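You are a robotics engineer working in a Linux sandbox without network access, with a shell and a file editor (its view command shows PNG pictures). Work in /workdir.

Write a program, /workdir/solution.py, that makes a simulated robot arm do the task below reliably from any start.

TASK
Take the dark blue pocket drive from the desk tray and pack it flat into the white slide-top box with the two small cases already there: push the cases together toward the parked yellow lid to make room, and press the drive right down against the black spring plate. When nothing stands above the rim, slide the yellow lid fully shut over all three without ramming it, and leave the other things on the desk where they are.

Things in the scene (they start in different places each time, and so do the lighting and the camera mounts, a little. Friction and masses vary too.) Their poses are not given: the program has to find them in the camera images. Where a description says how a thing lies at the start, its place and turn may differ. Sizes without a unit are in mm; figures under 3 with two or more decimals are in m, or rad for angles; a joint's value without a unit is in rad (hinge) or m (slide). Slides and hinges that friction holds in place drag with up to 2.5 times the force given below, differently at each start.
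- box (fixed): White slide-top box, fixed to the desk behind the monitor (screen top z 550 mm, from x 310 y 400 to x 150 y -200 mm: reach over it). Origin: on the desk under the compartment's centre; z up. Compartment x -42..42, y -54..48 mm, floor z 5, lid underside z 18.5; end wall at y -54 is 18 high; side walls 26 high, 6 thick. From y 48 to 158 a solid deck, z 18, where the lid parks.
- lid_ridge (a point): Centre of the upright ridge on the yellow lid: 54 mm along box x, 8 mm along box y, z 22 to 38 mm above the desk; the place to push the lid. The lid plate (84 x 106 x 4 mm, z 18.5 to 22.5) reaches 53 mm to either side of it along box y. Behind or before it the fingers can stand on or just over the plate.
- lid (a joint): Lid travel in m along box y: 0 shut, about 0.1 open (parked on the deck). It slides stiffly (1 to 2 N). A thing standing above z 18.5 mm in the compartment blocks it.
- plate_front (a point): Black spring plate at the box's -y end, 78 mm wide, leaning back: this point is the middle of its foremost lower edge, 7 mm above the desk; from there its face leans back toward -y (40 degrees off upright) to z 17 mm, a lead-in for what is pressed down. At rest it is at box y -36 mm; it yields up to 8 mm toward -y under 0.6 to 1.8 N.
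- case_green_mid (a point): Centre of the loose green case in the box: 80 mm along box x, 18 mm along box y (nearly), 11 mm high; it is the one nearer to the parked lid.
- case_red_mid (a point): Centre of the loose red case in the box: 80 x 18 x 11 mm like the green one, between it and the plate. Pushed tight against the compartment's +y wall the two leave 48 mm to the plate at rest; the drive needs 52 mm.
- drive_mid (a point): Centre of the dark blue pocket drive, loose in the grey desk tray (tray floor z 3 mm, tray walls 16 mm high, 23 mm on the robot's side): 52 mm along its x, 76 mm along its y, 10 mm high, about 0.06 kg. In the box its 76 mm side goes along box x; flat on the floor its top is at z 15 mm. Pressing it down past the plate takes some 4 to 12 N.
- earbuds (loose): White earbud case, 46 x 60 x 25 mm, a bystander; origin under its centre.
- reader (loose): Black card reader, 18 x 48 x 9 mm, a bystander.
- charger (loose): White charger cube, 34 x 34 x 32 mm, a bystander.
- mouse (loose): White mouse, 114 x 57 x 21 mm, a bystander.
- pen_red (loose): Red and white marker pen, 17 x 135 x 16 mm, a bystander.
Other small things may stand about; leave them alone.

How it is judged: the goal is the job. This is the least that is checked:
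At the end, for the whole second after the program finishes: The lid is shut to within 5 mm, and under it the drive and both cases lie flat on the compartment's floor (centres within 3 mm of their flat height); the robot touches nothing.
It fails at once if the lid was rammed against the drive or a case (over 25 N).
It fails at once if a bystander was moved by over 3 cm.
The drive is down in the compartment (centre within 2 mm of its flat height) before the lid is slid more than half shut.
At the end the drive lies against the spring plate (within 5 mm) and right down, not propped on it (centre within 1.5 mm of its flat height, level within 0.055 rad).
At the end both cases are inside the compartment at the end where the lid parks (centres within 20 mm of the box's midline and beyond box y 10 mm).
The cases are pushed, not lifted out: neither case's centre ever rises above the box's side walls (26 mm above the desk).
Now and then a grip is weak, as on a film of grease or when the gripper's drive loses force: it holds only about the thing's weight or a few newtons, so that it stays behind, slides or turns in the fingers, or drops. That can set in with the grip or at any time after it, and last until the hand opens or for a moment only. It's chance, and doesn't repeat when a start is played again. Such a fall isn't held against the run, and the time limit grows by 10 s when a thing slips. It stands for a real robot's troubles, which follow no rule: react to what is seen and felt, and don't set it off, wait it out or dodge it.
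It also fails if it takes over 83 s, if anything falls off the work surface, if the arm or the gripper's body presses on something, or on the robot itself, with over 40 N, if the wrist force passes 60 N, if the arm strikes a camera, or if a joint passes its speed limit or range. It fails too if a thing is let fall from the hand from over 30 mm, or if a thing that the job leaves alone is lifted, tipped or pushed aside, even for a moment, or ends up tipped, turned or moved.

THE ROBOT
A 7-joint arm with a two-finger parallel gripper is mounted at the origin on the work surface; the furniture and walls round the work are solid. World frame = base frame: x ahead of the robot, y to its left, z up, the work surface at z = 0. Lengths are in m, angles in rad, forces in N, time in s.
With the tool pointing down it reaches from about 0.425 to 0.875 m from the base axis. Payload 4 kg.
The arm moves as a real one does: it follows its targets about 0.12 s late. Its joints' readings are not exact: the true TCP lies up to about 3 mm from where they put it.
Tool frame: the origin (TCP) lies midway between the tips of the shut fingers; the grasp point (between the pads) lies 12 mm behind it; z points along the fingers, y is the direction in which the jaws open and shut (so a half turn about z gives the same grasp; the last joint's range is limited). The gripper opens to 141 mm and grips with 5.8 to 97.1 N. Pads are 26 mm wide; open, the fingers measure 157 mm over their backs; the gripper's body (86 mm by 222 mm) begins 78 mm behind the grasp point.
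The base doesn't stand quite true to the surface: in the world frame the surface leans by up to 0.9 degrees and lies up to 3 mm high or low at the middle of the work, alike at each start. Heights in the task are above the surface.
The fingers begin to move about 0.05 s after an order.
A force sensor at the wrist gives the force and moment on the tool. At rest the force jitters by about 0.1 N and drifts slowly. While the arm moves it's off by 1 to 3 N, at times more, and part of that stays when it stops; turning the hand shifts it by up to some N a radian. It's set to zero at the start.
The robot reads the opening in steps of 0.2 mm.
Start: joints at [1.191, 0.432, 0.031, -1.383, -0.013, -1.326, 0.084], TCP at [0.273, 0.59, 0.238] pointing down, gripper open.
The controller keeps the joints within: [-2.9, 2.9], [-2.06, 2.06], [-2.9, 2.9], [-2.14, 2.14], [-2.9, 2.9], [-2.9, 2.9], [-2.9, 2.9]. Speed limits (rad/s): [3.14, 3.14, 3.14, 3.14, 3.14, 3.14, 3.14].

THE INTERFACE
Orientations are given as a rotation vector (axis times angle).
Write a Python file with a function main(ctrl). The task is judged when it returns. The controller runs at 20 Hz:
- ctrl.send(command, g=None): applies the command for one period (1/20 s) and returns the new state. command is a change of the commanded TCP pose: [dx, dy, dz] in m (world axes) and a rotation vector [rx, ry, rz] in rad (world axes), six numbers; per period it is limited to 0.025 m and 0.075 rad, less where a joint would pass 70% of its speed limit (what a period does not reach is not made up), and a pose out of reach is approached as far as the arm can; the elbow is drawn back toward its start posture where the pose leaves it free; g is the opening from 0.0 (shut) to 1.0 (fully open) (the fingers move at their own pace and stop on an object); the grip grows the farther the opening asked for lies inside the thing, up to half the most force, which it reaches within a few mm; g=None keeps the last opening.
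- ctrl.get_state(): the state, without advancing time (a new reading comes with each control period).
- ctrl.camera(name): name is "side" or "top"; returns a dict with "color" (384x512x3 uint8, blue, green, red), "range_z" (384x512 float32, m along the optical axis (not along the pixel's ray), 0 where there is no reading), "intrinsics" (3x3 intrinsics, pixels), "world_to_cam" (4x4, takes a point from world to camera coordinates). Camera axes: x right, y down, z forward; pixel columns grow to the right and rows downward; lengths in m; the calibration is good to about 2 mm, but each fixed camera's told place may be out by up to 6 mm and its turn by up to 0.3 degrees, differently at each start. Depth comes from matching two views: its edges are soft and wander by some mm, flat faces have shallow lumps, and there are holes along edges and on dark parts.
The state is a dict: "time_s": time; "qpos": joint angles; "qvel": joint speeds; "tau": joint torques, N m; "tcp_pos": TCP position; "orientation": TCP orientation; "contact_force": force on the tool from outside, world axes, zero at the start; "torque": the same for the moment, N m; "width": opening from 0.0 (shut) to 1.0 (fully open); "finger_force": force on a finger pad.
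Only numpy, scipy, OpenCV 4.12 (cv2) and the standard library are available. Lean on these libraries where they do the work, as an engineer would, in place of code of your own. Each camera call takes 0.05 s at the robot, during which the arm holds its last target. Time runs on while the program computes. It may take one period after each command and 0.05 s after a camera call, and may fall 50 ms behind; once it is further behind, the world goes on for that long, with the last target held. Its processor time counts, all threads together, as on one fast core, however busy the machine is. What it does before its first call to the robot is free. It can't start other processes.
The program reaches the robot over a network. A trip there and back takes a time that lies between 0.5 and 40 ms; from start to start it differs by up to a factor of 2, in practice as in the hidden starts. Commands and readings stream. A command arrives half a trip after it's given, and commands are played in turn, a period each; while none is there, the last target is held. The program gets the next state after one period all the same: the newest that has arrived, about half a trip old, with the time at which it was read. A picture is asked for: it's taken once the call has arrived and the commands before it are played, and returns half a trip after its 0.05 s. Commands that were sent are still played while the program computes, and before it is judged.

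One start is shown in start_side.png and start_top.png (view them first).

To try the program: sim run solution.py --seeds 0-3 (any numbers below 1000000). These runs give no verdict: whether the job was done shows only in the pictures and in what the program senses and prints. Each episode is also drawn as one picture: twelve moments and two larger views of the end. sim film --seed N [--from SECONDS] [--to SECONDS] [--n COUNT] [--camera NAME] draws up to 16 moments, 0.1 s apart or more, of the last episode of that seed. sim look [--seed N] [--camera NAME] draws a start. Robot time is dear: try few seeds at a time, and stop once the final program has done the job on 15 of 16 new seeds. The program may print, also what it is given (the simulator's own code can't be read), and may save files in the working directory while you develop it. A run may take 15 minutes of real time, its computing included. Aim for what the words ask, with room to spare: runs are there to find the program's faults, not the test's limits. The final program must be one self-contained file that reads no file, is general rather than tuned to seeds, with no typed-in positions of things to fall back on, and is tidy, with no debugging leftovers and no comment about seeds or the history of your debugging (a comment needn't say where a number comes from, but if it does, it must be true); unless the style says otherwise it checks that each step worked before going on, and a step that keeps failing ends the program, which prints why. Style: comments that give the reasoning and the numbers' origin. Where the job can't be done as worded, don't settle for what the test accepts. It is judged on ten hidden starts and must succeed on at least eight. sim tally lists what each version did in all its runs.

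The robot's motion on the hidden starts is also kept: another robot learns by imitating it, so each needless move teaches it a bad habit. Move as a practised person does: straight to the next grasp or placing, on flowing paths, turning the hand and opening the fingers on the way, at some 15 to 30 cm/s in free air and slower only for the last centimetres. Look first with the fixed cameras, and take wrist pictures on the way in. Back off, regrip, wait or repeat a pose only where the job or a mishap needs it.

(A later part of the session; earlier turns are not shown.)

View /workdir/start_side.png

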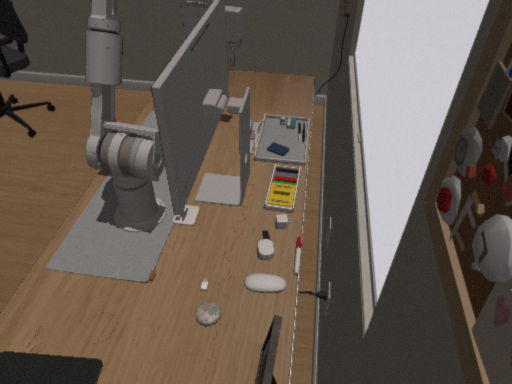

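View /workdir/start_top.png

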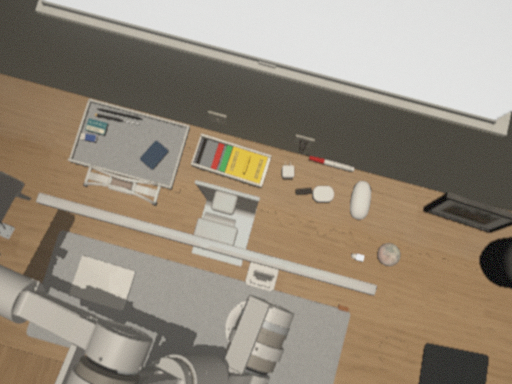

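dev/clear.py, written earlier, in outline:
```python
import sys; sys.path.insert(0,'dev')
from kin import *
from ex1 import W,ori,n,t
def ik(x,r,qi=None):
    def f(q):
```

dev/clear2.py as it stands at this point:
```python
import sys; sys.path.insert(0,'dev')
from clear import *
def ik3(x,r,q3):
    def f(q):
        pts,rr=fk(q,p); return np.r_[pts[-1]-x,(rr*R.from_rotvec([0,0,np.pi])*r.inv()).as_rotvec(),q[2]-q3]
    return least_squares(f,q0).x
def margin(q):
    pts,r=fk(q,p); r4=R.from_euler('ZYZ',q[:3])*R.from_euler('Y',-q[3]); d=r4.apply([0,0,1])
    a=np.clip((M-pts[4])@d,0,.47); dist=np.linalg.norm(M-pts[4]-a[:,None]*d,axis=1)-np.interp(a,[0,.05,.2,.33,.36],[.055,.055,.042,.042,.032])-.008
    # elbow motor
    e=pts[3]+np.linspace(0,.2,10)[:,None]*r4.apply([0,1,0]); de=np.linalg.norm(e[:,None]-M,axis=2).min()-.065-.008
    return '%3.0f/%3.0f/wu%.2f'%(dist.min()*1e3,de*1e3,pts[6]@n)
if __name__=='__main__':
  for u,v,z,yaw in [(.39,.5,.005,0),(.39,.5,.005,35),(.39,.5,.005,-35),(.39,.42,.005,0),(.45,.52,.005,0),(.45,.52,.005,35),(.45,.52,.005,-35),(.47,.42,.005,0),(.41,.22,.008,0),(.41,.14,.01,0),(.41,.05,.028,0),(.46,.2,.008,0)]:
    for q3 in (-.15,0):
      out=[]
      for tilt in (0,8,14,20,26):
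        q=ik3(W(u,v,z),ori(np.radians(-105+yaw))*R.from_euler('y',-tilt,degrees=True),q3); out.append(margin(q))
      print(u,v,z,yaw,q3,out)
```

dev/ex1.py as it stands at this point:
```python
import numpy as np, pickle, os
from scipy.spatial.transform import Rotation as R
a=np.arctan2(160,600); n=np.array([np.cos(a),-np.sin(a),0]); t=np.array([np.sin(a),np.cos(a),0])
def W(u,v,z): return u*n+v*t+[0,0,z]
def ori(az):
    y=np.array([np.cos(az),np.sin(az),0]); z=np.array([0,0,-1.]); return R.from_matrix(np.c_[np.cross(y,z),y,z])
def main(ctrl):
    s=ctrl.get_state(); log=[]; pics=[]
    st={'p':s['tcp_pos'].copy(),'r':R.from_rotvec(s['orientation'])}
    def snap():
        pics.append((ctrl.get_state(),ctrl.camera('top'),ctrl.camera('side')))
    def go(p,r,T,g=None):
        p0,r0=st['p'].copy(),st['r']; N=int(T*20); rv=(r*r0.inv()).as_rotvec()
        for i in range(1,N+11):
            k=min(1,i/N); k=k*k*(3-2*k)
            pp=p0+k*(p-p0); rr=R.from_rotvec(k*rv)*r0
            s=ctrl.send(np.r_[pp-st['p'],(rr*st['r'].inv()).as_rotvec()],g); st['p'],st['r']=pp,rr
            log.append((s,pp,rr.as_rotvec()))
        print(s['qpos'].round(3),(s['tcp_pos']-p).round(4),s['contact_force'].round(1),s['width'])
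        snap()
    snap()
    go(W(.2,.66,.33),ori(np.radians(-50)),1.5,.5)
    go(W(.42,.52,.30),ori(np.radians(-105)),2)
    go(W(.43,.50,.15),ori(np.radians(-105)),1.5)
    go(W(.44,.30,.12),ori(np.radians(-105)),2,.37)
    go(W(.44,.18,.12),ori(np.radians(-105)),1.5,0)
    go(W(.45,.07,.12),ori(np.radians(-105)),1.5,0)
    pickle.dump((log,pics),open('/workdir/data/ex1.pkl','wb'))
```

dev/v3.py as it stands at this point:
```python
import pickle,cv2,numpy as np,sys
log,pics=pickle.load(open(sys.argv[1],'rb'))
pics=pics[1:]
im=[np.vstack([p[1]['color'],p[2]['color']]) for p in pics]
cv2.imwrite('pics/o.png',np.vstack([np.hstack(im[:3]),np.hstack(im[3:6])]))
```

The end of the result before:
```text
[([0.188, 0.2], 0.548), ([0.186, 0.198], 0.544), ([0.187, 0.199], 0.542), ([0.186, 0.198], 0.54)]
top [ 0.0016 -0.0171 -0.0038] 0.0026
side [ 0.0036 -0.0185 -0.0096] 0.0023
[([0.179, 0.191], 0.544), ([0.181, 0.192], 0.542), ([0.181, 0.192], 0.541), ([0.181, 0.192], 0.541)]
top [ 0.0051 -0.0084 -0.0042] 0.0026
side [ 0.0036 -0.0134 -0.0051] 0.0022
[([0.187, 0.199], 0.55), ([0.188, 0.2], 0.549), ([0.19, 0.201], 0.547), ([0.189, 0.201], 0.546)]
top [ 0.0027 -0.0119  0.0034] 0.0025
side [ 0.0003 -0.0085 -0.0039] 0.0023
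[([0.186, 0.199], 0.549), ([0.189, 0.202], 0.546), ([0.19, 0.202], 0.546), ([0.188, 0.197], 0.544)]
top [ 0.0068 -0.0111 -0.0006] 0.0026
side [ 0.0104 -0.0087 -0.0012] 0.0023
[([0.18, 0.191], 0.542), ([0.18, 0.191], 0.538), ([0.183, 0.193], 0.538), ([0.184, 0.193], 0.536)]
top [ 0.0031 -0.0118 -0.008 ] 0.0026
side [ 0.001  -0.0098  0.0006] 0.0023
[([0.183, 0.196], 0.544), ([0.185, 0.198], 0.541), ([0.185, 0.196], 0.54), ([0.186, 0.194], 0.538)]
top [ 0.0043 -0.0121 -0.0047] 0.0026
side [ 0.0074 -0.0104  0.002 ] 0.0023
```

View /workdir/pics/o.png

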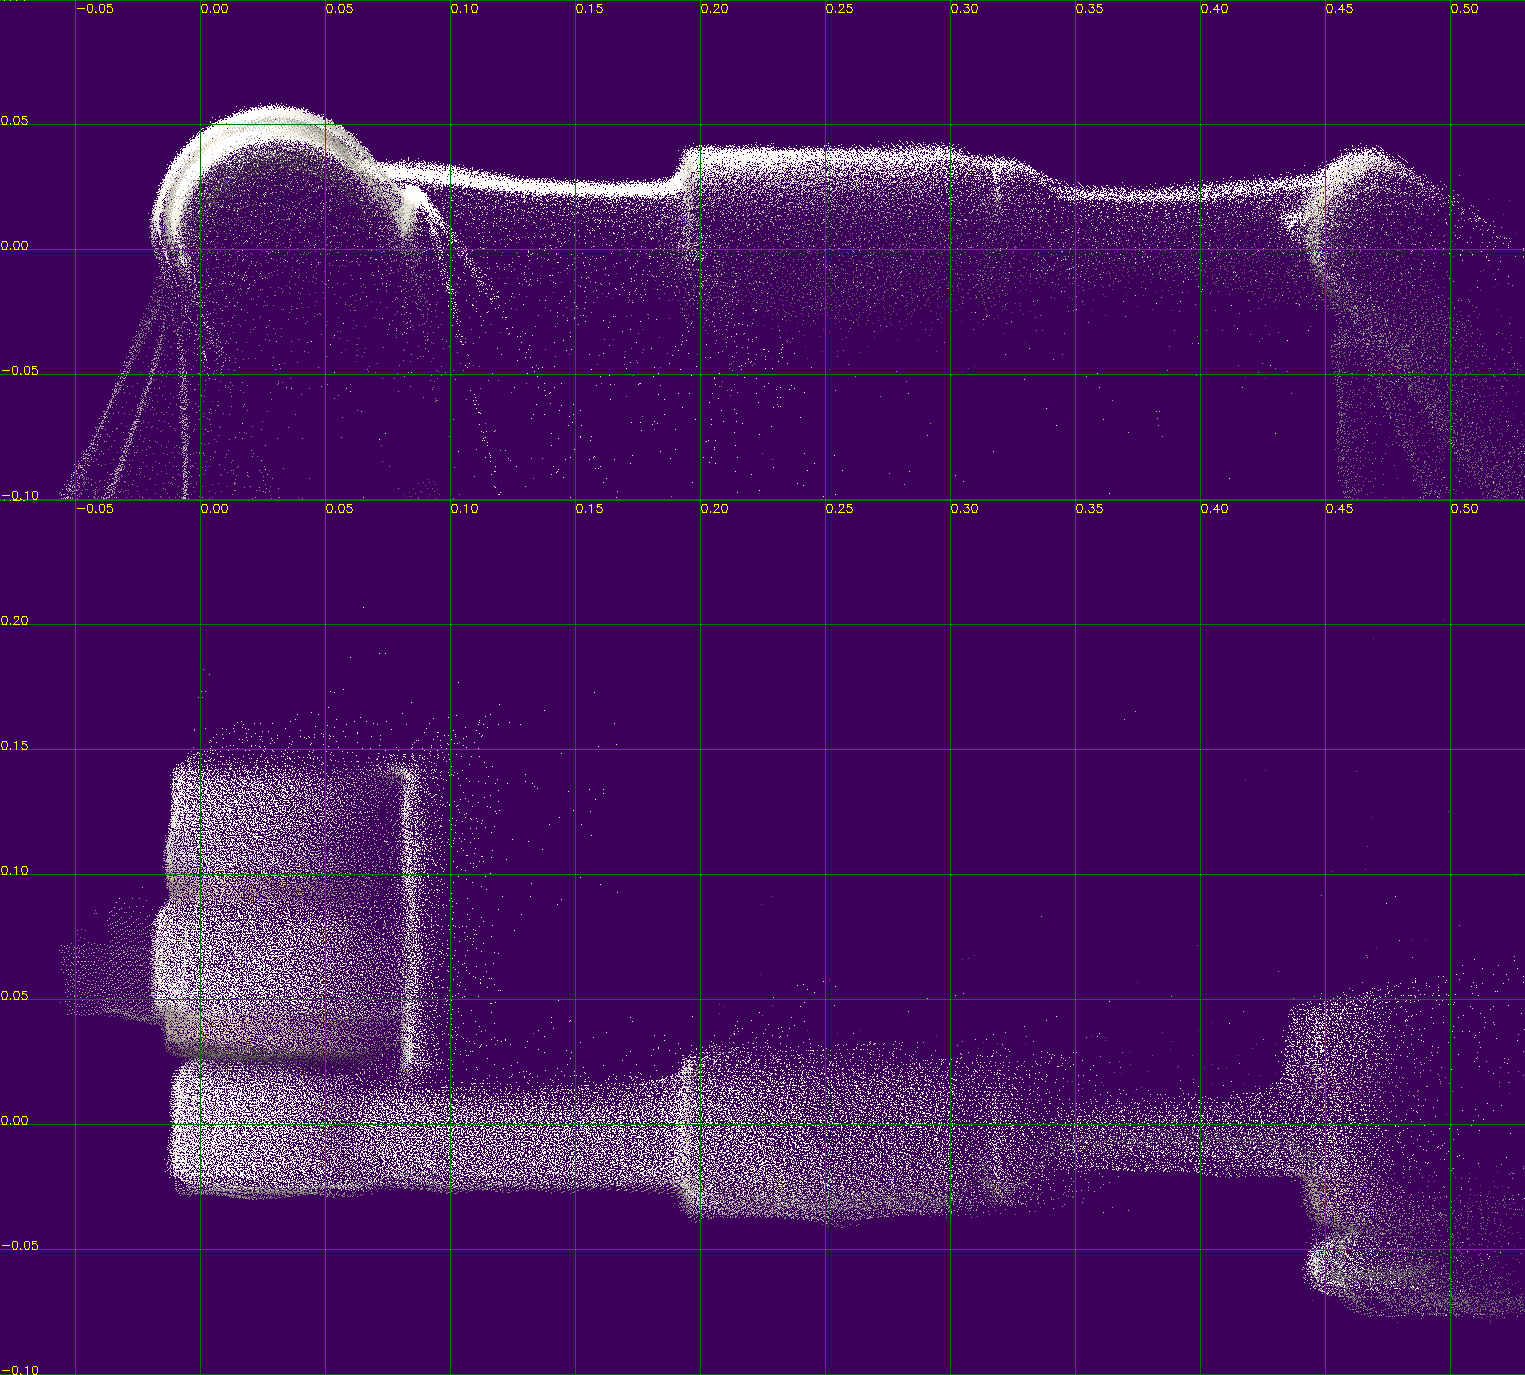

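```bash
cd /workdir; cat > dev/arm.py <<'E'
import sys; sys.path.insert(0,'dev')
from clear import *
def jac(q):
    pts,_=fk(q,p); r=R.identity(); J=[]
    for i in range(7):
        a=r.apply(AX[i]); J.append(np.r_[np.cross(a,pts[-1]-pts[i]),a]); r=r*R.from_rotvec(AX[i]*q[i])
    return np.array(J).T
MON=np.array([W(u,v,.549-.0115*v) for v in np.linspace(-.15,.47,250) for u in (.186,.204)])
def boxd(Q,c,h): return (lambda d:np.linalg.norm(np.maximum(d,0),axis=1)+np.minimum(d.max(1),0))(abs(Q-c)-h)
def cyl(rad,ax,r,lo,hi): 
    d=np.c_[rad-r,abs(ax-(lo+hi)/2)-(hi-lo)/2]; return np.linalg.norm(np.maximum(d,0),axis=1)+np.minimum(d.max(1),0)
def margins(q):
    pts,r=fk(q,p); r4=R.from_euler('ZYZ',q[:3])*R.from_euler('Y',-q[3]); Q=r4.inv().apply(MON-pts[4])
    hub=min(cyl(np.hypot(Q[:,0],Q[:,2]-.028),Q[:,1],.052,-.028,.145).min(),boxd(Q,[0,.08,.08],[.024,.065,.008]).min())
    bar=min(boxd(Q,[0,-.003,.13],[.026,.024,.065]).min(),boxd(Q,[0,-.003,.39],[.024,.02,.07]).min())
    c=cyl(np.hypot(Q[:,0],Q[:,1]),Q[:,2],.038,.192,.33).min()
    hull=cyl(np.hypot(Q[:,0],Q[:,1]),Q[:,2],.04,.03,.33).min()
    return np.array([hub,bar,c,hull])*1e3
if __name__=='__main__':
  Q=np.array([l[0]['qpos'] for l in log]);T=np.array([l[0]['time_s'] for l in log])
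  A=[];b=[]
  for i in range(8,len(Q)-7):
    if T[i+6]-T[i]>.31: continue
    q=Q[i+3]; N=np.linalg.svd(jac(q))[2][-1]; N*=np.sign(N[2]); A.append(N*(q0-q)); b.append(N@(Q[i+6]-Q[i])/(T[i+6]-T[i]))
  A=np.array(A);b=np.array(b)
  for idx in ([0,1,2,3,4,5,6],[1,2,3,4,5],[2],[1,2,3]):
    c=np.linalg.lstsq(A[:,idx],b,rcond=None)[0]; print(idx,c.round(3),(A[:,idx]@c-b).std(),b.std())
  from clear2 import ik3
  for u,v,z,yaw in [(.39,.51,0,0),(.39,.51,0,35),(.39,.51,0,-35),(.39,.42,0,0),(.39,.42,0,35),(.43,.51,0,0),(.43,.51,0,35),(.43,.51,0,-35),(.41,.22,.004,0)]:
    for q3 in (-.1,0.05):
      print(u,v,yaw,q3,*[margins(ik3(W(u,v,z),ori(np.radians(-105+yaw))*R.from_euler('y',-tilt,degrees=True),q3)).round().astype(int) for tilt in (0,8,12,16,20)])
E
python3 dev/arm.py
```

```text
[0, 1, 2, 3, 4, 5, 6] [ 0.249 -2.253  0.776  0.848 -1.281 -2.929 -0.353] 0.004769501628032064 0.02726003641158039
[1, 2, 3, 4, 5] [-1.433 -0.097  1.467  4.058 -5.989] 0.006896596735646856 0.02726003641158039
[2] [0.287] 0.032587491858008466 0.02726003641158039
[1, 2, 3] [1.545 0.528 0.373] 0.00878975262898216 0.02726003641158039
0.39 0.51 0 -0.1 [ 57 -13  -8 -26] [33  3 28 -3] [23 11 50  5] [10 17 73 10] [-2 21 95 14]
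0.39 0.51 0 0.05 [ 54  -3   0 -12] [38 18 39 12] [29 27 60 21] [20 34 82 27] [  9  40 105  31]
0.39 0.51 35 -0.1 [ 57 -13  -8 -26] [ 26  -4  24 -13] [ 11  -2  43 -10] [ -3  -2  63 -10] [-22   6  84 -12]
0.39 0.51 35 0.05 [ 54  -3   0 -12] [30 10 34  3] [17 14 53  7] [ 3 15 73  9] [-14  24  93   7]
0.39 0.51 -35 -0.1 [ 57 -13  -8 -26] [46  5 20 -1] [42 16 38  9] [36 25 57 18] [29 33 76 27]
0.39 0.51 -35 0.05 [ 54  -3   0 -12] [50 19 31 13] [47 30 48 23] [43 39 66 33] [38 48 85 41]
0.39 0.42 0 -0.1 [ 82  -2 -12 -16] [60 16 25 10] [50 26 47 20] [38 35 69 28] [25 41 92 34]
0.39 0.42 0 0.05 [79  2 -3 -5] [64 29 35 22] [56 40 56 33] [47 49 78 42] [ 37  56 101  49]
0.39 0.42 35 -0.1 [ 82  -2 -12 -16] [55  7 17  1] [42 13 36  7] [28 17 55 10] [12 19 75 12]
0.39 0.42 35 0.05 [79  2 -3 -5] [59 21 28 14] [47 28 46 21] [35 33 65 26] [21 36 85 29]
0.43 0.51 0 -0.1 [38 -1 18 -8] [19 15 60  9] [ 7 21 82 14] [ -5  26 105  16] [-20  43 128  18]
0.43 0.51 0 0.05 [42 13 29  7] [26 32 70 25] [17 37 92 30] [  6  45 114  33] [ -7  60 137  38]
0.43 0.51 35 -0.1 [38 -1 18 -8] [11  6 55 -1] [-3  6 75 -1] [-22  16  95  -4] [-42  35 116  -1]
0.43 0.51 35 0.05 [42 13 29  7] [19 23 65 16] [ 4 24 84 17] [-13  33 104  15] [-31  52 125  20]
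0.43 0.51 -35 -0.1 [38 -1 18 -8] [32 19 52 13] [27 28 70 21] [21 36 89 29] [ 13  42 108  35]
0.43 0.51 -35 0.05 [42 13 29  7] [39 34 62 27] [36 43 80 36] [32 51 98 44] [ 27  58 117  50]
0.41 0.22 0 -0.1 [111  22  11   9] [93 45 44 37] [82 57 65 49] [70 67 87 59] [ 59  76 109  68]
0.41 0.22 0 0.05 [111  26  16  14] [96 51 49 43] [89 64 70 56] [81 75 91 67] [ 72  84 114  76]
```

```bash
cd /workdir; cat > dev/per.py <<'E'
import cv2, numpy as np
from scipy.optimize import least_squares
from scipy.special import expit
class View:
    def __init__(s,shots):
        c=shots[0]; s.bgr=np.mean([x['color'] for x in shots],0).astype('f')
        T=np.linalg.inv(c['world_to_cam']); s.eye=T[:3,3]
        v,u=np.mgrid[:384,:512]
        s.rays=np.dstack([u,v,np.ones_like(u)])@(T[:3,:3]@np.linalg.inv(c['intrinsics'])).T
        z=c['range_z']; s.pts=s.eye+s.rays*np.where(z>0,z,np.nan)[...,None]
        P=s.pts[::2,::2].reshape(-1,3); C=s.bgr[::2,::2].reshape(-1,3)
        P=P[(abs(P[:,2])<.03)&(C[:,2]>1.3*C[:,0])&(np.hypot(P[:,0]-.3,P[:,1]-.15)<.55)]
        A=np.c_[P[:,:2],np.ones(len(P))]; w=np.ones(len(P),bool)
        for tol in (.01,.006,.005,.005):
            s.plane=np.linalg.lstsq(A[w],P[w,2],rcond=None)[0]; w=abs(A@s.plane-P[:,2])<tol
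        s.hsv=cv2.cvtColor(cv2.GaussianBlur(s.bgr,(0,0),.6)/255,cv2.COLOR_BGR2HSV)
    def at(s,h):
        nrm=np.r_[-s.plane[:2],1]; k=(s.plane[2]+h-s.eye@nrm)/(s.rays@nrm)
        return s.eye[:2]+s.rays[...,:2]*k[...,None]
def fit(xy,val,c,yaw,size,pad=.008):
    def loc(P,c,a): return (P-c)@np.array([[np.cos(a),-np.sin(a)],[np.sin(a),np.cos(a)]])
    h=np.array(size)/2
    m=(abs(loc(xy,c,yaw))<h+pad).all(-1); P=xy[m]; V=val[m]
    def f(p):
        w=expit((p[3:5]-abs(loc(P*1e3,p[:2],p[2])))/1.3).prod(1)
        return p[5]+p[6]*w-V
    r=least_squares(f,np.r_[c*1e3,yaw,h*1e3,0,1],loss='soft_l1',f_scale=.1,x_scale=[1,1,.03,1,1,.1,.1])
    return r.x,r.fun.std()
def blobs(mask,xy):
    k,l,st,_=cv2.connectedComponentsWithStats(mask.astype('uint8'))
    out=[]
    for i in np.nonzero(st[:,4]>15)[0][1:]:
        P=xy[l==i]; c,wh,a=cv2.minAreaRect((P*1e3).astype('f')); a=np.radians(a)
        if wh[0]<wh[1]: wh=wh[::-1]; a+=np.pi/2
        out.append((np.array(c)/1e3,np.array(wh)/1e3,a,l==i))
    return out
if __name__=='__main__':
  import pickle,glob,time
  from ex1 import n,t
  np.set_printoptions(precision=1,suppress=True,linewidth=200)
  for f in sorted(glob.glob('data/g*.pkl')):
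    d=pickle.load(open(f,'rb'))
    for nm in ('top','side'):
      t0=time.time(); V=View(d[nm][:2]); H,S,Vv=V.hsv.transpose(2,0,1); B,G,Rr=V.bgr.transpose(2,0,1)
      low=~(V.pts[...,2]>.08)&(np.hypot(*(V.at(0)-[.45,.2]).transpose(2,0,1))<.4)
      o=[]
      for name,mask,h,size,val in [('lid',(H>42)&(H<75)&(S>.5),.0225,(.106,.084),np.minimum(G,Rr)-B),('drive',(H>190)&(H<235)&(S>.3),.008,(.076,.052),B-Rr),('red',((H<12)|(H>345))&(S>.55),.014,(.08,.018),Rr-G)]:
        xy=V.at(h); bl=blobs(mask&low,xy); b=min(bl,key=lambda b:abs(b[1]-size).sum())
        x,e=fit(xy,val/np.median(val[b[3]]),b[0],b[2],size)
        o.append('%s u%.1f v%.1f a%.1f %s e%.2f hsv%s'%(name,x[:2]@n[:2],x[:2]@t[:2],(np.degrees(x[2])+15+45)%90-45,2*x[3:5],e,np.median(V.hsv[b[3]],0)*[1,100,100]))
      print(nm[:3],*o,'%.2f'%(time.time()-t0))
E
python3 dev/per.py
```

```text
top lid u415.6 v77.5 a0.7 [106.2  82.4] e0.12 hsv[48.5 62.1 88.9] drive u397.9 v485.0 a4.9 [72.9 49.5] e0.05 hsv[211.3  39.5  35.3] red u415.9 v162.7 a0.2 [78.8 16.7] e0.02 hsv[ 1.7 70.3 76.8] 0.14
sid lid u417.8 v81.7 a0.3 [108.   82.7] e0.17 hsv[45.3 75.3 55.2] drive u395.4 v538.8 a6.9 [ 74.  143.9] e0.14 hsv[213.   47.   22.9] red u417.8 v168.0 a-0.2 [78.1 21.6] e0.09 hsv[ 1.8 81.7 46.8] 0.09
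top lid u422.6 v125.3 a5.2 [106.3  82.8] e0.10 hsv[54.3 66.6 91.4] drive u423.2 v444.2 a-35.7 [73.  50.1] e0.06 hsv[207.8  34.8  35.5] red u416.4 v209.5 a4.4 [79.  17.8] e0.02 hsv[ 2.4 75.1 85.4] 0.09
sid lid u432.0 v115.2 a5.5 [108.6  82.7] e0.14 hsv[46.4 74.6 66.9] drive u433.0 v436.3 a-35.8 [76.6 52.9] e0.11 hsv[210.8  43.6  24.1] red u425.3 v200.0 a4.6 [78.8 22.2] e0.09 hsv[ 1.9 82.  53.7] 0.08
top lid u409.2 v132.2 a-6.5 [105.8  81.7] e0.11 hsv[49.  68.4 84.5] drive u408.0 v434.2 a9.9 [72.8 49.8] e0.06 hsv[210.   38.3  33.3] red u419.4 v219.2 a-5.1 [78.4 17.9] e0.04 hsv[ 1.8 73.2 73.2] 0.13
sid lid u403.0 v130.8 a-6.6 [108.   82.6] e0.16 hsv[48.9 73.4 59.1] drive u400.5 v435.5 a7.9 [73.7 53. ] e0.09 hsv[212.8  46.7  24. ] red u412.3 v219.2 a-5.7 [79.1 21.4] e0.10 hsv[ 1.6 80.8 48. ] 0.09
top lid u434.5 v54.7 a-5.6 [106.3  81.6] e0.11 hsv[50.1 69.5 89.9] drive u406.1 v503.2 a14.7 [72.7 49.9] e0.06 hsv[210.1  37.6  38.4] red u443.6 v142.0 a-6.0 [78.5 18. ] e0.07 hsv[ 2.  74.5 78. ] 0.12
sid lid u431.6 v57.6 a-5.5 [108.1  83.1] e0.16 hsv[48.1 68.2 74.3] drive u401.1 v508.9 a14.7 [73.1 52.4] e0.09 hsv[213.   46.1  29.2] red u439.7 v146.9 a-6.0 [79.3 21. ] e0.12 hsv[ 1.6 72.4 61.2] 0.12
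top lid u414.8 v125.4 a-6.1 [105.3  82.1] e0.11 hsv[59.9 63.8 88. ] drive u400.2 v504.9 a18.7 [73.  49.6] e0.05 hsv[210.3  39.8  44.5] red u424.4 v210.7 a-6.4 [79.4 17.8] e0.03 hsv[ 2.2 69.9 87. ] 0.12
sid lid u418.0 v117.7 a-5.5 [107.1  82.2] e0.17 hsv[54.6 68.9 54.5] drive u400.6 v499.1 a21.3 [73.5 50.9] e0.11 hsv[213.9  34.9  25.9] red u426.2 v204.2 a-6.1 [78.5 20.5] e0.09 hsv[ 3.  75.5 51.9] 0.11
top lid u443.8 v108.9 a-3.3 [105.1  82. ] e0.10 hsv[59.8 58.8 89. ] drive u407.5 v510.9 a-14.9 [72.5 49.9] e0.05 hsv[209.7  37.2  44.2] red u448.8 v191.7 a-3.8 [78.8 17.5] e0.03 hsv[ 2.8 70.4 88.3] 0.11
sid lid u441.9 v106.9 a-3.0 [107.1  82.2] e0.16 hsv[55.1 72.2 62.7] drive u403.4 v511.1 a-14.8 [74.3 52.8] e0.11 hsv[212.1  43.1  28.8] red u445.4 v190.8 a-3.7 [79.  20.9] e0.09 hsv[ 1.7 81.9 59.7] 0.12
```

```bash
cd /workdir; cat > dev/path.py <<'E'
import sys; sys.path.insert(0,'dev')
from arm import *
from clear2 import ik3
for u,v,yaw,tilt in [(.2,.62,60,2),(.25,.6,50,3),(.3,.58,40,5),(.35,.54,30,7),(.39,.49,20,8),(.41,.42,10,10),(.42,.35,0,10),(.42,.25,0,10)]:
    print(u,v,*[(z,margins(ik3(W(u,v,z),R.from_rotvec(t*np.radians(tilt))*ori(np.radians(-105+yaw)),-.15)).round().astype(int).tolist()) for z in (.06,.12,.18,.24,.28)])
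E
python3 dev/path.py
```

```text
0.2 0.62 (0.06, [133, 69, 41, 39]) (0.12, [146, 52, 39, 37]) (0.18, [156, 57, 52, 50]) (0.24, [163, 85, 80, 78]) (0.28, [166, 109, 103, 101])
0.25 0.6 (0.06, [110, 41, -3, -5]) (0.12, [126, 13, -5, -7]) (0.18, [139, 30, 21, 19]) (0.24, [147, 70, 59, 57]) (0.28, [151, 98, 86, 84])
0.3 0.58 (0.06, [85, 7, -34, -36]) (0.12, [103, 18, -21, -23]) (0.18, [117, 28, 15, 13]) (0.24, [127, 68, 55, 53]) (0.28, [131, 95, 82, 80])
0.35 0.54 (0.06, [69, 3, -13, -15]) (0.12, [89, 34, 10, 8]) (0.18, [104, 55, 38, 36]) (0.24, [114, 82, 70, 68]) (0.28, [118, 106, 92, 90])
0.39 0.49 (0.06, [66, 16, 13, 10]) (0.12, [87, 38, 31, 29]) (0.18, [102, 66, 55, 53]) (0.24, [112, 93, 82, 80]) (0.28, [117, 110, 100, 98])
0.41 0.42 (0.06, [73, 37, 38, 30]) (0.12, [96, 54, 49, 47]) (0.18, [110, 76, 69, 67]) (0.24, [121, 101, 93, 91]) (0.28, [126, 117, 109, 107])
0.42 0.35 (0.06, [86, 48, 47, 41]) (0.12, [109, 63, 58, 56]) (0.18, [125, 85, 77, 75]) (0.24, [136, 109, 100, 98]) (0.28, [141, 125, 115, 113])
0.42 0.25 (0.06, [103, 56, 51, 48]) (0.12, [125, 70, 62, 60]) (0.18, [145, 92, 80, 78]) (0.24, [157, 116, 103, 101]) (0.28, [163, 132, 120, 118])
```

```bash
cd /workdir; cat > dev/ex2.py <<'E'
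import sys; sys.path.insert(0,'/workdir/dev')
import numpy as np, pickle
from scipy.spatial.transform import Rotation as R
from per import *
from ex1 import W,ori,n,t
def main(ctrl):
    log=[];pics=[]
    V=View([ctrl.camera('top')]); H,S,_=V.hsv.transpose(2,0,1); B,G,Rr=V.bgr.transpose(2,0,1)
    low=~(V.pts[...,2]>.08)&(np.hypot(*(V.at(0)-[.45,.2]).transpose(2,0,1))<.4); o={}
    for name,mask,h,size,val in [('lid',(H>42)&(H<75)&(S>.5),.0225,(.106,.084),np.minimum(G,Rr)-B),('red',((H<12)|(H>345))&(S>.55),.014,(.08,.018),Rr-G)]:
        xy=V.at(h); b=min(blobs(mask&low,xy),key=lambda b:abs(b[1]-size).sum()); o[name]=fit(xy,val/np.median(val[b[3]]),b[0],b[2],size)[0]
    red=np.r_[o['red'][:2]/1e3,0]; a=o['lid'][2]; y=np.array([np.cos(a),np.sin(a),0]); y*=-np.sign(y@t)
    rot=ori(np.arctan2(y[1],y[0]))*R.from_euler('y',-10,degrees=True)
    s=ctrl.get_state(); st={'p':s['tcp_pos'].copy(),'r':R.from_rotvec(s['orientation'])}
    def step(pp,rr,g=None):
        s=ctrl.send(np.r_[pp-st['p'],(rr*st['r'].inv()).as_rotvec()],g); st['p'],st['r']=pp,rr
        log.append((s,pp,rr.as_rotvec())); return s
    def go(p,r,T,g=None,w=0):
        p0,r0=st['p'].copy(),st['r']; N=int(T*20); rv=(r*r0.inv()).as_rotvec()
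        for i in range(1,N+1+w):
            k=min(1,i/N); k=k*k*(3-2*k); step(p0+k*(p-p0),R.from_rotvec(k*rv)*r0,g)
    def snap(): pics.append((ctrl.get_state(),ctrl.camera('top'),ctrl.camera('side')))
    def guard(d,v,thr,dist):
        f0=np.median([l[0]['contact_force'] for l in log[-4:]],0); i0=len(log)
        for i in range(int(dist/v*20)):
            s=step(st['p']+d*v/20,st['r'])
            if -(s['contact_force']-f0)@d>thr: break
        for i in range(12): step(st['p'],st['r'])
        for l in log[max(i0,len(log)-50):]: print('%.2f'%l[0]['time_s'],((l[1]-red)@d*1e3).round(2),((l[0]['tcp_pos']-l[1])*1e3).round(2),(l[0]['contact_force']-f0).round(1),l[0]['torque'].round(2))
    snap()
    go(W(.37,.57,.23),ori(np.radians(-60))*R.from_euler('y',-5,degrees=True),1.5,0)
    go(red-.028*y+[0,0,.05],rot,2.2)
    go(red-.028*y+[0,0,.02],rot,.6,w=8); snap()
    guard(np.array([0,0,-1.]),.008,3,.03); snap()
    go(st['p']+[0,0,.005],rot,.3,w=8)
    guard(y,.012,6,.04); snap()
    go(st['p']-.005*y,rot,.3); go(st['p']+[0,0,.05],rot,.6); go(W(.42,.45,.07),rot,1.6,.5,w=40); snap(); snap(); snap()
    pickle.dump((log,pics),open('/workdir/data/ex2.pkl','wb'))
E
sim run dev/ex2.py --seeds 0; python3 dev/v3.py data/ex2.pkl; python3 - <<'E'
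import sys; sys.path.insert(0,'dev')
from arm import *
log,pics=pickle.load(open('data/ex2.pkl','rb'))
for l in log[::8]: print(round(l[0]['time_s'],1),l[0]['qpos'].round(2),margins(l[0]['qpos']).round(),((l[0]['tcp_pos']-l[1])*1e3).round(1),l[0]['contact_force'].round(1))
E
```

View /workdir/pics/o.png

```text
seed 0: ran (18.77 s)
  peaks (forces smoothed over 0.04 s; joint_speed as a share of its limit): {'wrist_N': 18.07, 'joint_speed': 0.15}
  printed:
    5.73 -14.8 [2.17 2.15 3.71] [ 0.3 -0.1  0.4] [-0.26 -0.3  -0.04]
    5.78 -14.4 [2.2  2.17 3.8 ] [ 0.1 -0.1  0.2] [-0.25 -0.33 -0.02]
    5.83 -14.0 [2.24 2.18 3.88] [ 0.1  0.1 -0. ] [-0.25 -0.3  -0.03]
    5.88 -13.6 [2.28 2.2  3.99] [ 0.2 -0.   0.2] [-0.25 -0.32 -0.04]
    5.93 -13.2 [2.32 2.2  4.09] [0.3 0.1 0.1] [-0.25 -0.33 -0.02]
    5.98 -12.8 [2.37 2.24 4.21] [0.1 0.1 0.2] [-0.25 -0.33 -0.03]
    6.03 -12.4 [2.42 2.27 4.32] [0.2 0.1 0.1] [-0.24 -0.32 -0.03]
    6.08 -12.0 [2.47 2.28 4.43] [ 0.1  0.3 -0.1] [-0.25 -0.3  -0.04]
    6.13 -11.6 [2.52 2.3  4.55] [-0.   0.1 -0.1] [-0.25 -0.31 -0.03]
    6.18 -11.2 [2.57 2.31 4.67] [0.1 0.1 0.1] [-0.25 -0.33 -0.03]
    6.23 -10.8 [2.62 2.34 4.8 ] [ 0.1 -0.   0.1] [-0.27 -0.33 -0.02]
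    6.28 -10.4 [2.69 2.37 4.94] [-0.1  0.1 -0.1] [-0.24 -0.33 -0.04]
    6.33 -10.0 [2.74 2.36 4.97] [0.1 0.1 0.3] [-0.24 -0.32 -0.03]
    6.38 -9.6 [2.67 2.34 4.8 ] [0.2 0.1 0.1] [-0.24 -0.31 -0.02]
    6.43 -9.2 [2.53 2.3  4.57] [-0.   0.   0.1] [-0.24 -0.3  -0.02]
    6.48 -8.8 [2.43 2.25 4.35] [-0.1  0.   0.2] [-0.25 -0.32 -0.03]
    6.53 -8.4 [2.34 2.24 4.16] [-0.1 -0.2  0.2] [-0.24 -0.32 -0.03]
    6.58 -8.0 [2.28 2.2  4.  ] [-0.   0.   0.1] [-0.25 -0.32 -0.03]
    6.63 -7.6 [2.22 2.19 3.87] [-0.   0.2  0.2] [-0.25 -0.31 -0.04]
    6.68 -7.2 [2.19 2.15 3.77] [0.3 0.2 0.2] [-0.24 -0.31 -0.02]
    6.73 -6.8 [2.14 2.15 3.69] [0.1 0.1 0.1] [-0.24 -0.31 -0.03]
    6.78 -6.4 [2.13 2.12 3.64] [-0.1  0.1  0.1] [-0.25 -0.32 -0.04]
    6.83 -6.0 [2.12 2.14 3.6 ] [-0.1  0.1  0.1] [-0.24 -0.31 -0.02]
    6.88 -5.6 [2.1  2.12 3.57] [0.1 0.3 0.2] [-0.24 -0.32 -0.03]
    6.93 -5.2 [2.09 2.13 3.55] [0.  0.3 0.3] [-0.22 -0.3  -0.02]
    6.98 -4.8 [2.09 2.13 3.55] [-0.1  0.2  0.2] [-0.24 -0.32 -0.03]
    7.03 -4.4 [2.1  2.13 3.55] [ 0.1 -0.1  0. ] [-0.25 -0.32 -0.04]
    7.08 -4.0 [2.1  2.13 3.55] [0.1 0.1 0.1] [-0.25 -0.31 -0.02]
    7.13 -3.6 [2.08 2.12 3.54] [-0.2  0.3  0.3] [-0.26 -0.31 -0.02]
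    7.18 -3.2 [2.09 2.11 3.53] [-0.1  0.3  0.3] [-0.24 -0.32 -0.03]
    7.23 -2.8 [2.08 2.12 3.53] [0.1 0.4 0.1] [-0.24 -0.32 -0.02]
    7.28 -2.4 [2.08 2.12 3.53] [0.3 0.2 0.1] [-0.26 -0.32 -0.02]
    7.33 -2.0 [2.07 2.12 3.53] [ 0.1 -0.  -0. ] [-0.25 -0.32 -0.02]
    7.38 -1.6 [2.09 2.11 3.54] [ 0.2 -0.   0.1] [-0.26 -0.33 -0.02]
    7.43 -1.2 [2.09 2.12 3.54] [0.1 0.  0.1] [-0.26 -0.33 -0.  ]
    7.48 -0.8 [2.09 2.11 3.54] [ 0.3  0.  -0. ] [-0.26 -0.32 -0.03]
    7.53 -0.4 [2.09 2.11 3.54] [0.3 0.2 0.2] [-0.25 -0.32 -0.02]
    7.58 -0.0 [2.11 2.11 3.77] [-0.2  0.2  3.9] [-0.21 -0.07 -0.03]
    7.63 -0.0 [2.11 2.11 3.7 ] [-0.4  0.2  6.8] [-0.17  0.02 -0.03]
    7.68 -0.0 [2.09 2.12 3.66] [-0.3  0.3  8.2] [-0.15  0.01 -0.02]
    7.73 -0.0 [2.07 2.12 3.64] [-0.2  0.4  8.7] [-0.15  0.01 -0.03]
    7.78 -0.0 [2.09 2.1  3.64] [-0.1  0.4  9. ] [-0.12  0.02 -0.03]
    7.83 -0.0 [2.06 2.11 3.62] [-0.1  0.4  9.8] [-0.12  0.01 -0.03]
    7.88 -0.0 [2.08 2.12 3.62] [ 0.   0.3 10.3] [-0.11  0.01 -0.04]
    7.93 -0.0 [2.06 2.1  3.61] [ 0.2  0.5 10.7] [-0.1   0.02 -0.04]
    7.98 -0.0 [2.07 2.12 3.61] [ 0.1  0.4 11.2] [-0.08  0.02 -0.03]
    8.03 -0.0 [2.06 2.11 3.58] [ 0.2  0.5 12.1] [-0.08  0.04 -0.04]
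    8.08 -0.0 [2.06 2.11 3.57] [ 0.4  0.7 13. ] [-0.04  0.03 -0.04]
    8.13 -0.0 [2.06 2.11 3.56] [ 0.4  0.6 13.5] [-0.03  0.02 -0.03]
    8.18 -0.0 [2.07 2.09 3.54] [ 0.1  0.6 14.7] [-0.01  0.12 -0.05]
    9.89 -17.8 [2.54 3.64 2.47] [-0.1  0.   0. ] [-0.25 -0.33 -0.03]
    9.94 -17.2 [2.58 3.64 2.47] [0.1 0.2 0. ] [-0.26 -0.31 -0.03]
    9.99 -16.6 [2.6  3.65 2.46] [-0.1  0.2 -0. ] [-0.25 -0.31 -0.02]
    10.04 -16.0 [2.61 3.65 2.45] [-0.1  0.3 -0.1] [-0.25 -0.32 -0.02]
    10.09 -15.4 [2.63 3.65 2.45] [0.2 0.3 0.1] [-0.25 -0.32 -0.02]
    10.14 -14.8 [2.65 3.65 2.46] [ 0.3  0.5 -0.1] [-0.25 -0.33 -0.02]
    10.19 -14.2 [2.65 3.66 2.45] [0.2 0.5 0.1] [-0.25 -0.32 -0.02]
    10.24 -13.6 [2.67 3.67 2.44] [0.  0.4 0.1] [-0.24 -0.33 -0.02]
    10.29 -13.0 [2.7  3.69 2.45] [ 0.3  0.  -0. ] [-0.24 -0.33 -0.02]
    10.34 -12.4 [2.71 3.7  2.45] [ 0.2  0.1 -0.1] [-0.24 -0.33 -0.03]
    10.39 -11.8 [2.71 3.69 2.45] [ 0.2  0.4 -0.2] [-0.23 -0.33 -0.03]
    10.44 -11.2 [2.7  3.69 2.45] [0.1 0.6 0. ] [-0.22 -0.32 -0.02]
    10.49 -10.6 [2.71 3.71 2.46] [ 0.3  0.3 -0.1] [-0.23 -0.32 -0.02]
    10.54 -10.0 [2.67 3.68 2.44] [0.3 0.3 0.1] [-0.24 -0.32 -0.04]
    10.59 -9.4 [2.7  3.69 2.45] [0.3 0.4 0.2] [-0.23 -0.33 -0.04]
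    10.64 -8.8 [2.71 3.69 2.45] [ 0.3 -0.   0.1] [-0.23 -0.33 -0.03]
    10.69 -8.2 [2.72 3.69 2.46] [0.5 0.3 0.3] [-0.22 -0.33 -0.03]
    10.74 -7.6 [2.69 3.68 2.45] [0.3 0.2 0.2] [-0.22 -0.32 -0.03]
    10.79 -7.0 [2.72 3.68 2.46] [-0.2  0.1  0.2] [-0.21 -0.31 -0.03]
    10.84 -6.4 [2.71 3.68 2.46] [0.1 0.3 0.1] [-0.22 -0.33 -0.03]
    10.89 -5.8 [2.7  3.69 2.45] [0.2 0.3 0.3] [-0.22 -0.32 -0.05]
    10.94 -5.2 [2.71 3.68 2.44] [ 0.2  0.3 -0.1] [-0.22 -0.32 -0.03]
    10.99 -4.6 [2.72 3.66 2.45] [ 0.2  0.5 -0.1] [-0.21 -0.33 -0.03]
    11.04 -4.0 [2.71 3.7  2.45] [0.3 0.3 0.1] [-0.22 -0.33 -0.03]
    11.09 -3.4 [2.73 3.71 2.45] [0.2 0.2 0.1] [-0.18 -0.34 -0.03]
    11.14 -2.8 [2.75 3.71 2.46] [-0.1  0.3  0.2] [-0.2  -0.32 -0.04]
    11.19 -2.2 [2.75 3.71 2.47] [-0.1  0.5 -0.1] [-0.2  -0.34 -0.03]
    11.24 -1.6 [2.73 3.72 2.46] [ 0.1  0.5 -0.1] [-0.2  -0.32 -0.04]
    11.29 -1.0 [2.71 3.71 2.45] [-0.1  0.3  0. ] [-0.2  -0.32 -0.03]
    11.34 -0.4 [2.71 3.7  2.45] [-0.   0.5 -0.1] [-0.2  -0.32 -0.03]
    11.39 0.2 [2.72 3.8  2.45] [0.  0.8 0.1] [-0.11 -0.32 -0.04]
    11.44 0.8 [2.83 4.12 2.47] [ 0.3  2.1 -0.1] [ 0.26 -0.34 -0.09]
    11.49 1.4 [3.   4.7  2.49] [ 1.   1.3 -0.4] [-0.01 -0.53 -0.06]
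    11.54 2.0 [2.98 5.34 2.51] [ 1.2  1.5 -0.4] [ 0.05 -0.57 -0.08]
    11.59 2.6 [2.89 6.   2.52] [ 1.3  1.8 -0.1] [ 0.08 -0.59 -0.09]
    11.64 3.2 [2.79 6.67 2.51] [ 1.9  1.2 -0.1] [-0.02 -0.78 -0.06]
    11.69 3.8 [2.98 7.1  2.57] [1.8 4.7 0.2] [ 0.85 -0.7  -0.19]
    11.74 4.4 [3.19 7.6  2.62] [2.2 6.4 0. ] [ 1.18 -0.76 -0.24]
    11.79 4.4 [3.2  7.58 2.67] [ 2.3  8.1 -0.1] [ 1.56 -0.78 -0.32]
    11.84 4.4 [3.2  7.55 2.72] [2.3 8.7 0. ] [ 1.73 -0.81 -0.32]
    11.89 4.4 [3.2  7.54 2.74] [ 2.7  8.9 -0.1] [ 1.77 -0.82 -0.33]
    11.94 4.4 [3.21 7.54 2.77] [ 2.6  9.1 -0.1] [ 1.74 -0.84 -0.33]
    11.99 4.4 [3.2  7.54 2.76] [ 2.7  9.  -0. ] [ 1.73 -0.83 -0.33]
    12.04 4.4 [3.21 7.56 2.76] [ 2.6  8.8 -0. ] [ 1.72 -0.84 -0.33]
    12.09 4.4 [3.21 7.55 2.76] [ 2.8  8.8 -0. ] [ 1.7  -0.86 -0.32]
    12.14 4.4 [3.2  7.56 2.77] [ 2.7  8.7 -0.1] [ 1.68 -0.86 -0.33]
    12.19 4.4 [3.2  7.56 2.76] [ 2.7  8.6 -0.1] [ 1.66 -0.85 -0.32]
    12.24 4.4 [3.19 7.55 2.76] [ 2.7  8.6 -0.2] [ 1.66 -0.86 -0.32]
    12.29 4.4 [3.19 7.56 2.76] [ 2.7  8.5 -0.1] [ 1.64 -0.86 -0.32]
    12.34 4.4 [3.19 7.58 2.76] [ 2.8  8.5 -0.1] [ 1.63 -0.86 -0.31]
seed 0 drawn, picture: /workdir/pics/film_8_0.png
1 run
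0.3 [ 1.19  0.43  0.03 -1.39 -0.01 -1.33  0.09] [175. 137. 131. 129.] [-0.8  0.4  0. ] [ 0.1 -0.2  0. ]
0.7 [ 1.16  0.43  0.01 -1.38 -0.   -1.33  0.1 ] [170. 121. 115. 113.] [-23.9  17.    5.1] [-1.1  0.6  0.6]
1.1 [ 1.04  0.47 -0.04 -1.33  0.03 -1.37  0.14] [142.  71.  64.  62.] [-29.2  20.2   3.8] [ 0.7  0.6 -0. ]
1.5 [ 0.9   0.54 -0.07 -1.24  0.05 -1.43  0.2 ] [105.  65.  51.  49.] [-15.2  10.3   3.4] [ 2.1 -0.8 -0.1]
1.9 [ 0.83  0.57 -0.07 -1.19  0.05 -1.46  0.24] [87. 74. 58. 56.] [2.8 5.3 4.7] [ 1.7 -1.3 -0.6]
2.3 [ 0.81  0.55 -0.07 -1.27  0.06 -1.41  0.29] [94. 69. 53. 51.] [ 0.8 27.6 12.5] [ 2.4 -0.2  0.2]
2.7 [ 0.76  0.5  -0.12 -1.45  0.11 -1.3   0.36] [108.  67.  48.  46.] [ 3.3 35.1 17.9] [ 2.8 -1.3 -0.6]
3.1 [ 0.67  0.47 -0.18 -1.62  0.16 -1.18  0.43] [115.  56.  44.  42.] [ 5.5 33.  18.5] [ 2.8 -1.6  0.1]
3.5 [ 0.57  0.46 -0.22 -1.75  0.21 -1.07  0.47] [108.  49.  44.  42.] [ 5.1 25.2 16.1] [ 3.  -3.5 -1.2]
3.9 [ 0.48  0.48 -0.23 -1.82  0.23 -1.01  0.48] [100.  52.  48.  45.] [3.1 8.5 6.9] [ 3.2 -4.  -0.8]
4.3 [ 0.45  0.48 -0.2  -1.84  0.23 -0.98  0.49] [95. 53. 51. 45.] [ 2.3  2.5 12.4] [ 3.1 -4.1 -0.1]
4.7 [ 0.42  0.51 -0.17 -1.86  0.23 -0.93  0.49] [86. 52. 54. 44.] [1.9 2.1 2.7] [ 2.7 -4.1 -1. ]
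5.2 [ 0.41  0.51 -0.15 -1.86  0.21 -0.93  0.5 ] [87. 53. 56. 45.] [1.7 2.  2.4] [ 2.9 -4.2 -0.4]
5.6 [ 0.4   0.51 -0.14 -1.86  0.21 -0.92  0.51] [86. 53. 57. 46.] [2.1 2.1 3.5] [ 2.7 -4.  -0.6]
6.0 [ 0.39  0.51 -0.12 -1.87  0.2  -0.91  0.52] [86. 54. 58. 46.] [2.4 2.3 4.3] [ 3.  -4.  -0.6]
6.4 [ 0.38  0.51 -0.11 -1.87  0.19 -0.91  0.52] [85. 54. 59. 47.] [2.5 2.3 4.6] [ 2.8 -4.1 -0.6]
6.8 [ 0.37  0.51 -0.1  -1.88  0.19 -0.9   0.52] [84. 54. 60. 47.] [2.1 2.1 3.6] [ 2.8 -3.9 -0.6]
7.2 [ 0.36  0.51 -0.09 -1.88  0.18 -0.89  0.53] [83. 55. 62. 47.] [2.1 2.1 3.5] [ 3.  -3.7 -0.6]
7.6 [ 0.36  0.52 -0.08 -1.88  0.18 -0.89  0.53] [82. 55. 63. 48.] [2.1 2.1 3.7] [ 2.4 -3.9  6.1]
8.0 [ 0.35  0.52 -0.08 -1.88  0.18 -0.89  0.53] [82. 56. 64. 48.] [2.1 2.1 3.6] [ 3.  -3.6 11.4]
8.6 [ 0.35  0.52 -0.07 -1.88  0.17 -0.89  0.54] [82. 56. 64. 49.] [ 2.1  2.1 -1. ] [ 2.9 -3.4  9.3]
9.0 [ 0.34  0.51 -0.07 -1.89  0.17 -0.89  0.54] [84. 56. 63. 49.] [1.9 1.9 1.1] [ 2.9 -4.2 -0.3]
9.4 [ 0.34  0.5  -0.06 -1.89  0.17 -0.89  0.54] [85. 56. 62. 49.] [2.4 3.6 2.4] [ 2.8 -3.9 -0.6]
9.8 [ 0.33  0.5  -0.06 -1.9   0.16 -0.89  0.54] [86. 57. 62. 49.] [2.4 3.6 2.5] [ 2.8 -4.1 -0.6]
10.2 [ 0.32  0.5  -0.06 -1.9   0.16 -0.88  0.53] [87. 57. 62. 49.] [2.7 3.7 2.5] [ 3.  -3.7 -0.5]
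10.6 [ 0.31  0.49 -0.06 -1.91  0.16 -0.88  0.52] [88. 57. 62. 49.] [2.7 3.7 2.4] [ 3.1 -3.8 -0.4]
11.0 [ 0.31  0.49 -0.06 -1.92  0.16 -0.88  0.52] [88. 57. 61. 49.] [2.7 3.7 2.4] [ 3.  -3.7 -0.7]
11.4 [ 0.3   0.49 -0.06 -1.92  0.16 -0.88  0.51] [89. 57. 61. 49.] [2.7 3.8 2.5] [ 2.9 -3.4 -0.4]
11.8 [ 0.3   0.48 -0.06 -1.93  0.16 -0.87  0.5 ] [90. 57. 60. 49.] [3.2 7.6 2.7] [ 5.1  3.9 -0.6]
12.2 [ 0.29  0.48 -0.05 -1.93  0.16 -0.87  0.5 ] [90. 57. 60. 49.] [3.2 7.6 2.8] [ 5.5  4.4 -0.7]
12.8 [ 0.29  0.48 -0.05 -1.93  0.16 -0.87  0.5 ] [90. 57. 60. 49.] [1.5 3.3 2.7] [ 5.8  1.8 -0.6]
13.2 [ 0.3   0.46 -0.05 -1.92  0.15 -0.91  0.52] [95. 58. 57. 50.] [  0.9   2.6 -14.8] [ 4.4 -3.5 -1.1]
13.6 [ 0.3   0.41 -0.06 -1.89  0.14 -0.98  0.53] [109.  61.  55.  52.] [ 0.9 -5.   1.5] [ 2.8 -4.2 -0.3]
13.9 [ 0.34  0.43 -0.04 -1.85  0.14 -1.    0.6 ] [106.  60.  55.  52.] [ -3.8 -21.7   2.2] [ 1.9 -4.5 -0.2]
14.3 [ 0.43  0.48  0.   -1.75  0.13 -1.04  0.73] [96. 58. 55. 51.] [ -5.5 -25.9   1. ] [ 3.2 -3.9 -0.7]
14.8 [ 0.5   0.54  0.04 -1.62  0.12 -1.09  0.84] [82. 55. 56. 48.] [ -3.3 -15.8   1.5] [ 3.  -3.9 -0.5]
15.2 [ 0.53  0.57  0.06 -1.56  0.11 -1.12  0.89] [72. 52. 55. 45.] [-0.2  4.9  2.4] [ 1.5 -2.1 -0.6]
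15.6 [ 0.52  0.57  0.06 -1.56  0.11 -1.12  0.89] [72. 54. 58. 47.] [2.8 0.8 2.4] [ 2.7 -4.3 -0.8]
15.9 [ 0.52  0.57  0.06 -1.56  0.11 -1.12  0.89] [72. 54. 58. 47.] [2.5 1.5 2.4] [ 2.9 -3.8 -0.7]
16.4 [ 0.52  0.57  0.06 -1.56  0.11 -1.12  0.89] [72. 54. 57. 46.] [2.1 2.3 2.4] [ 2.8 -4.  -0.5]
16.8 [ 0.52  0.57  0.06 -1.56  0.11 -1.12  0.89] [72. 54. 57. 46.] [2.  2.7 2.3] [ 2.8 -3.8 -0.6]
```

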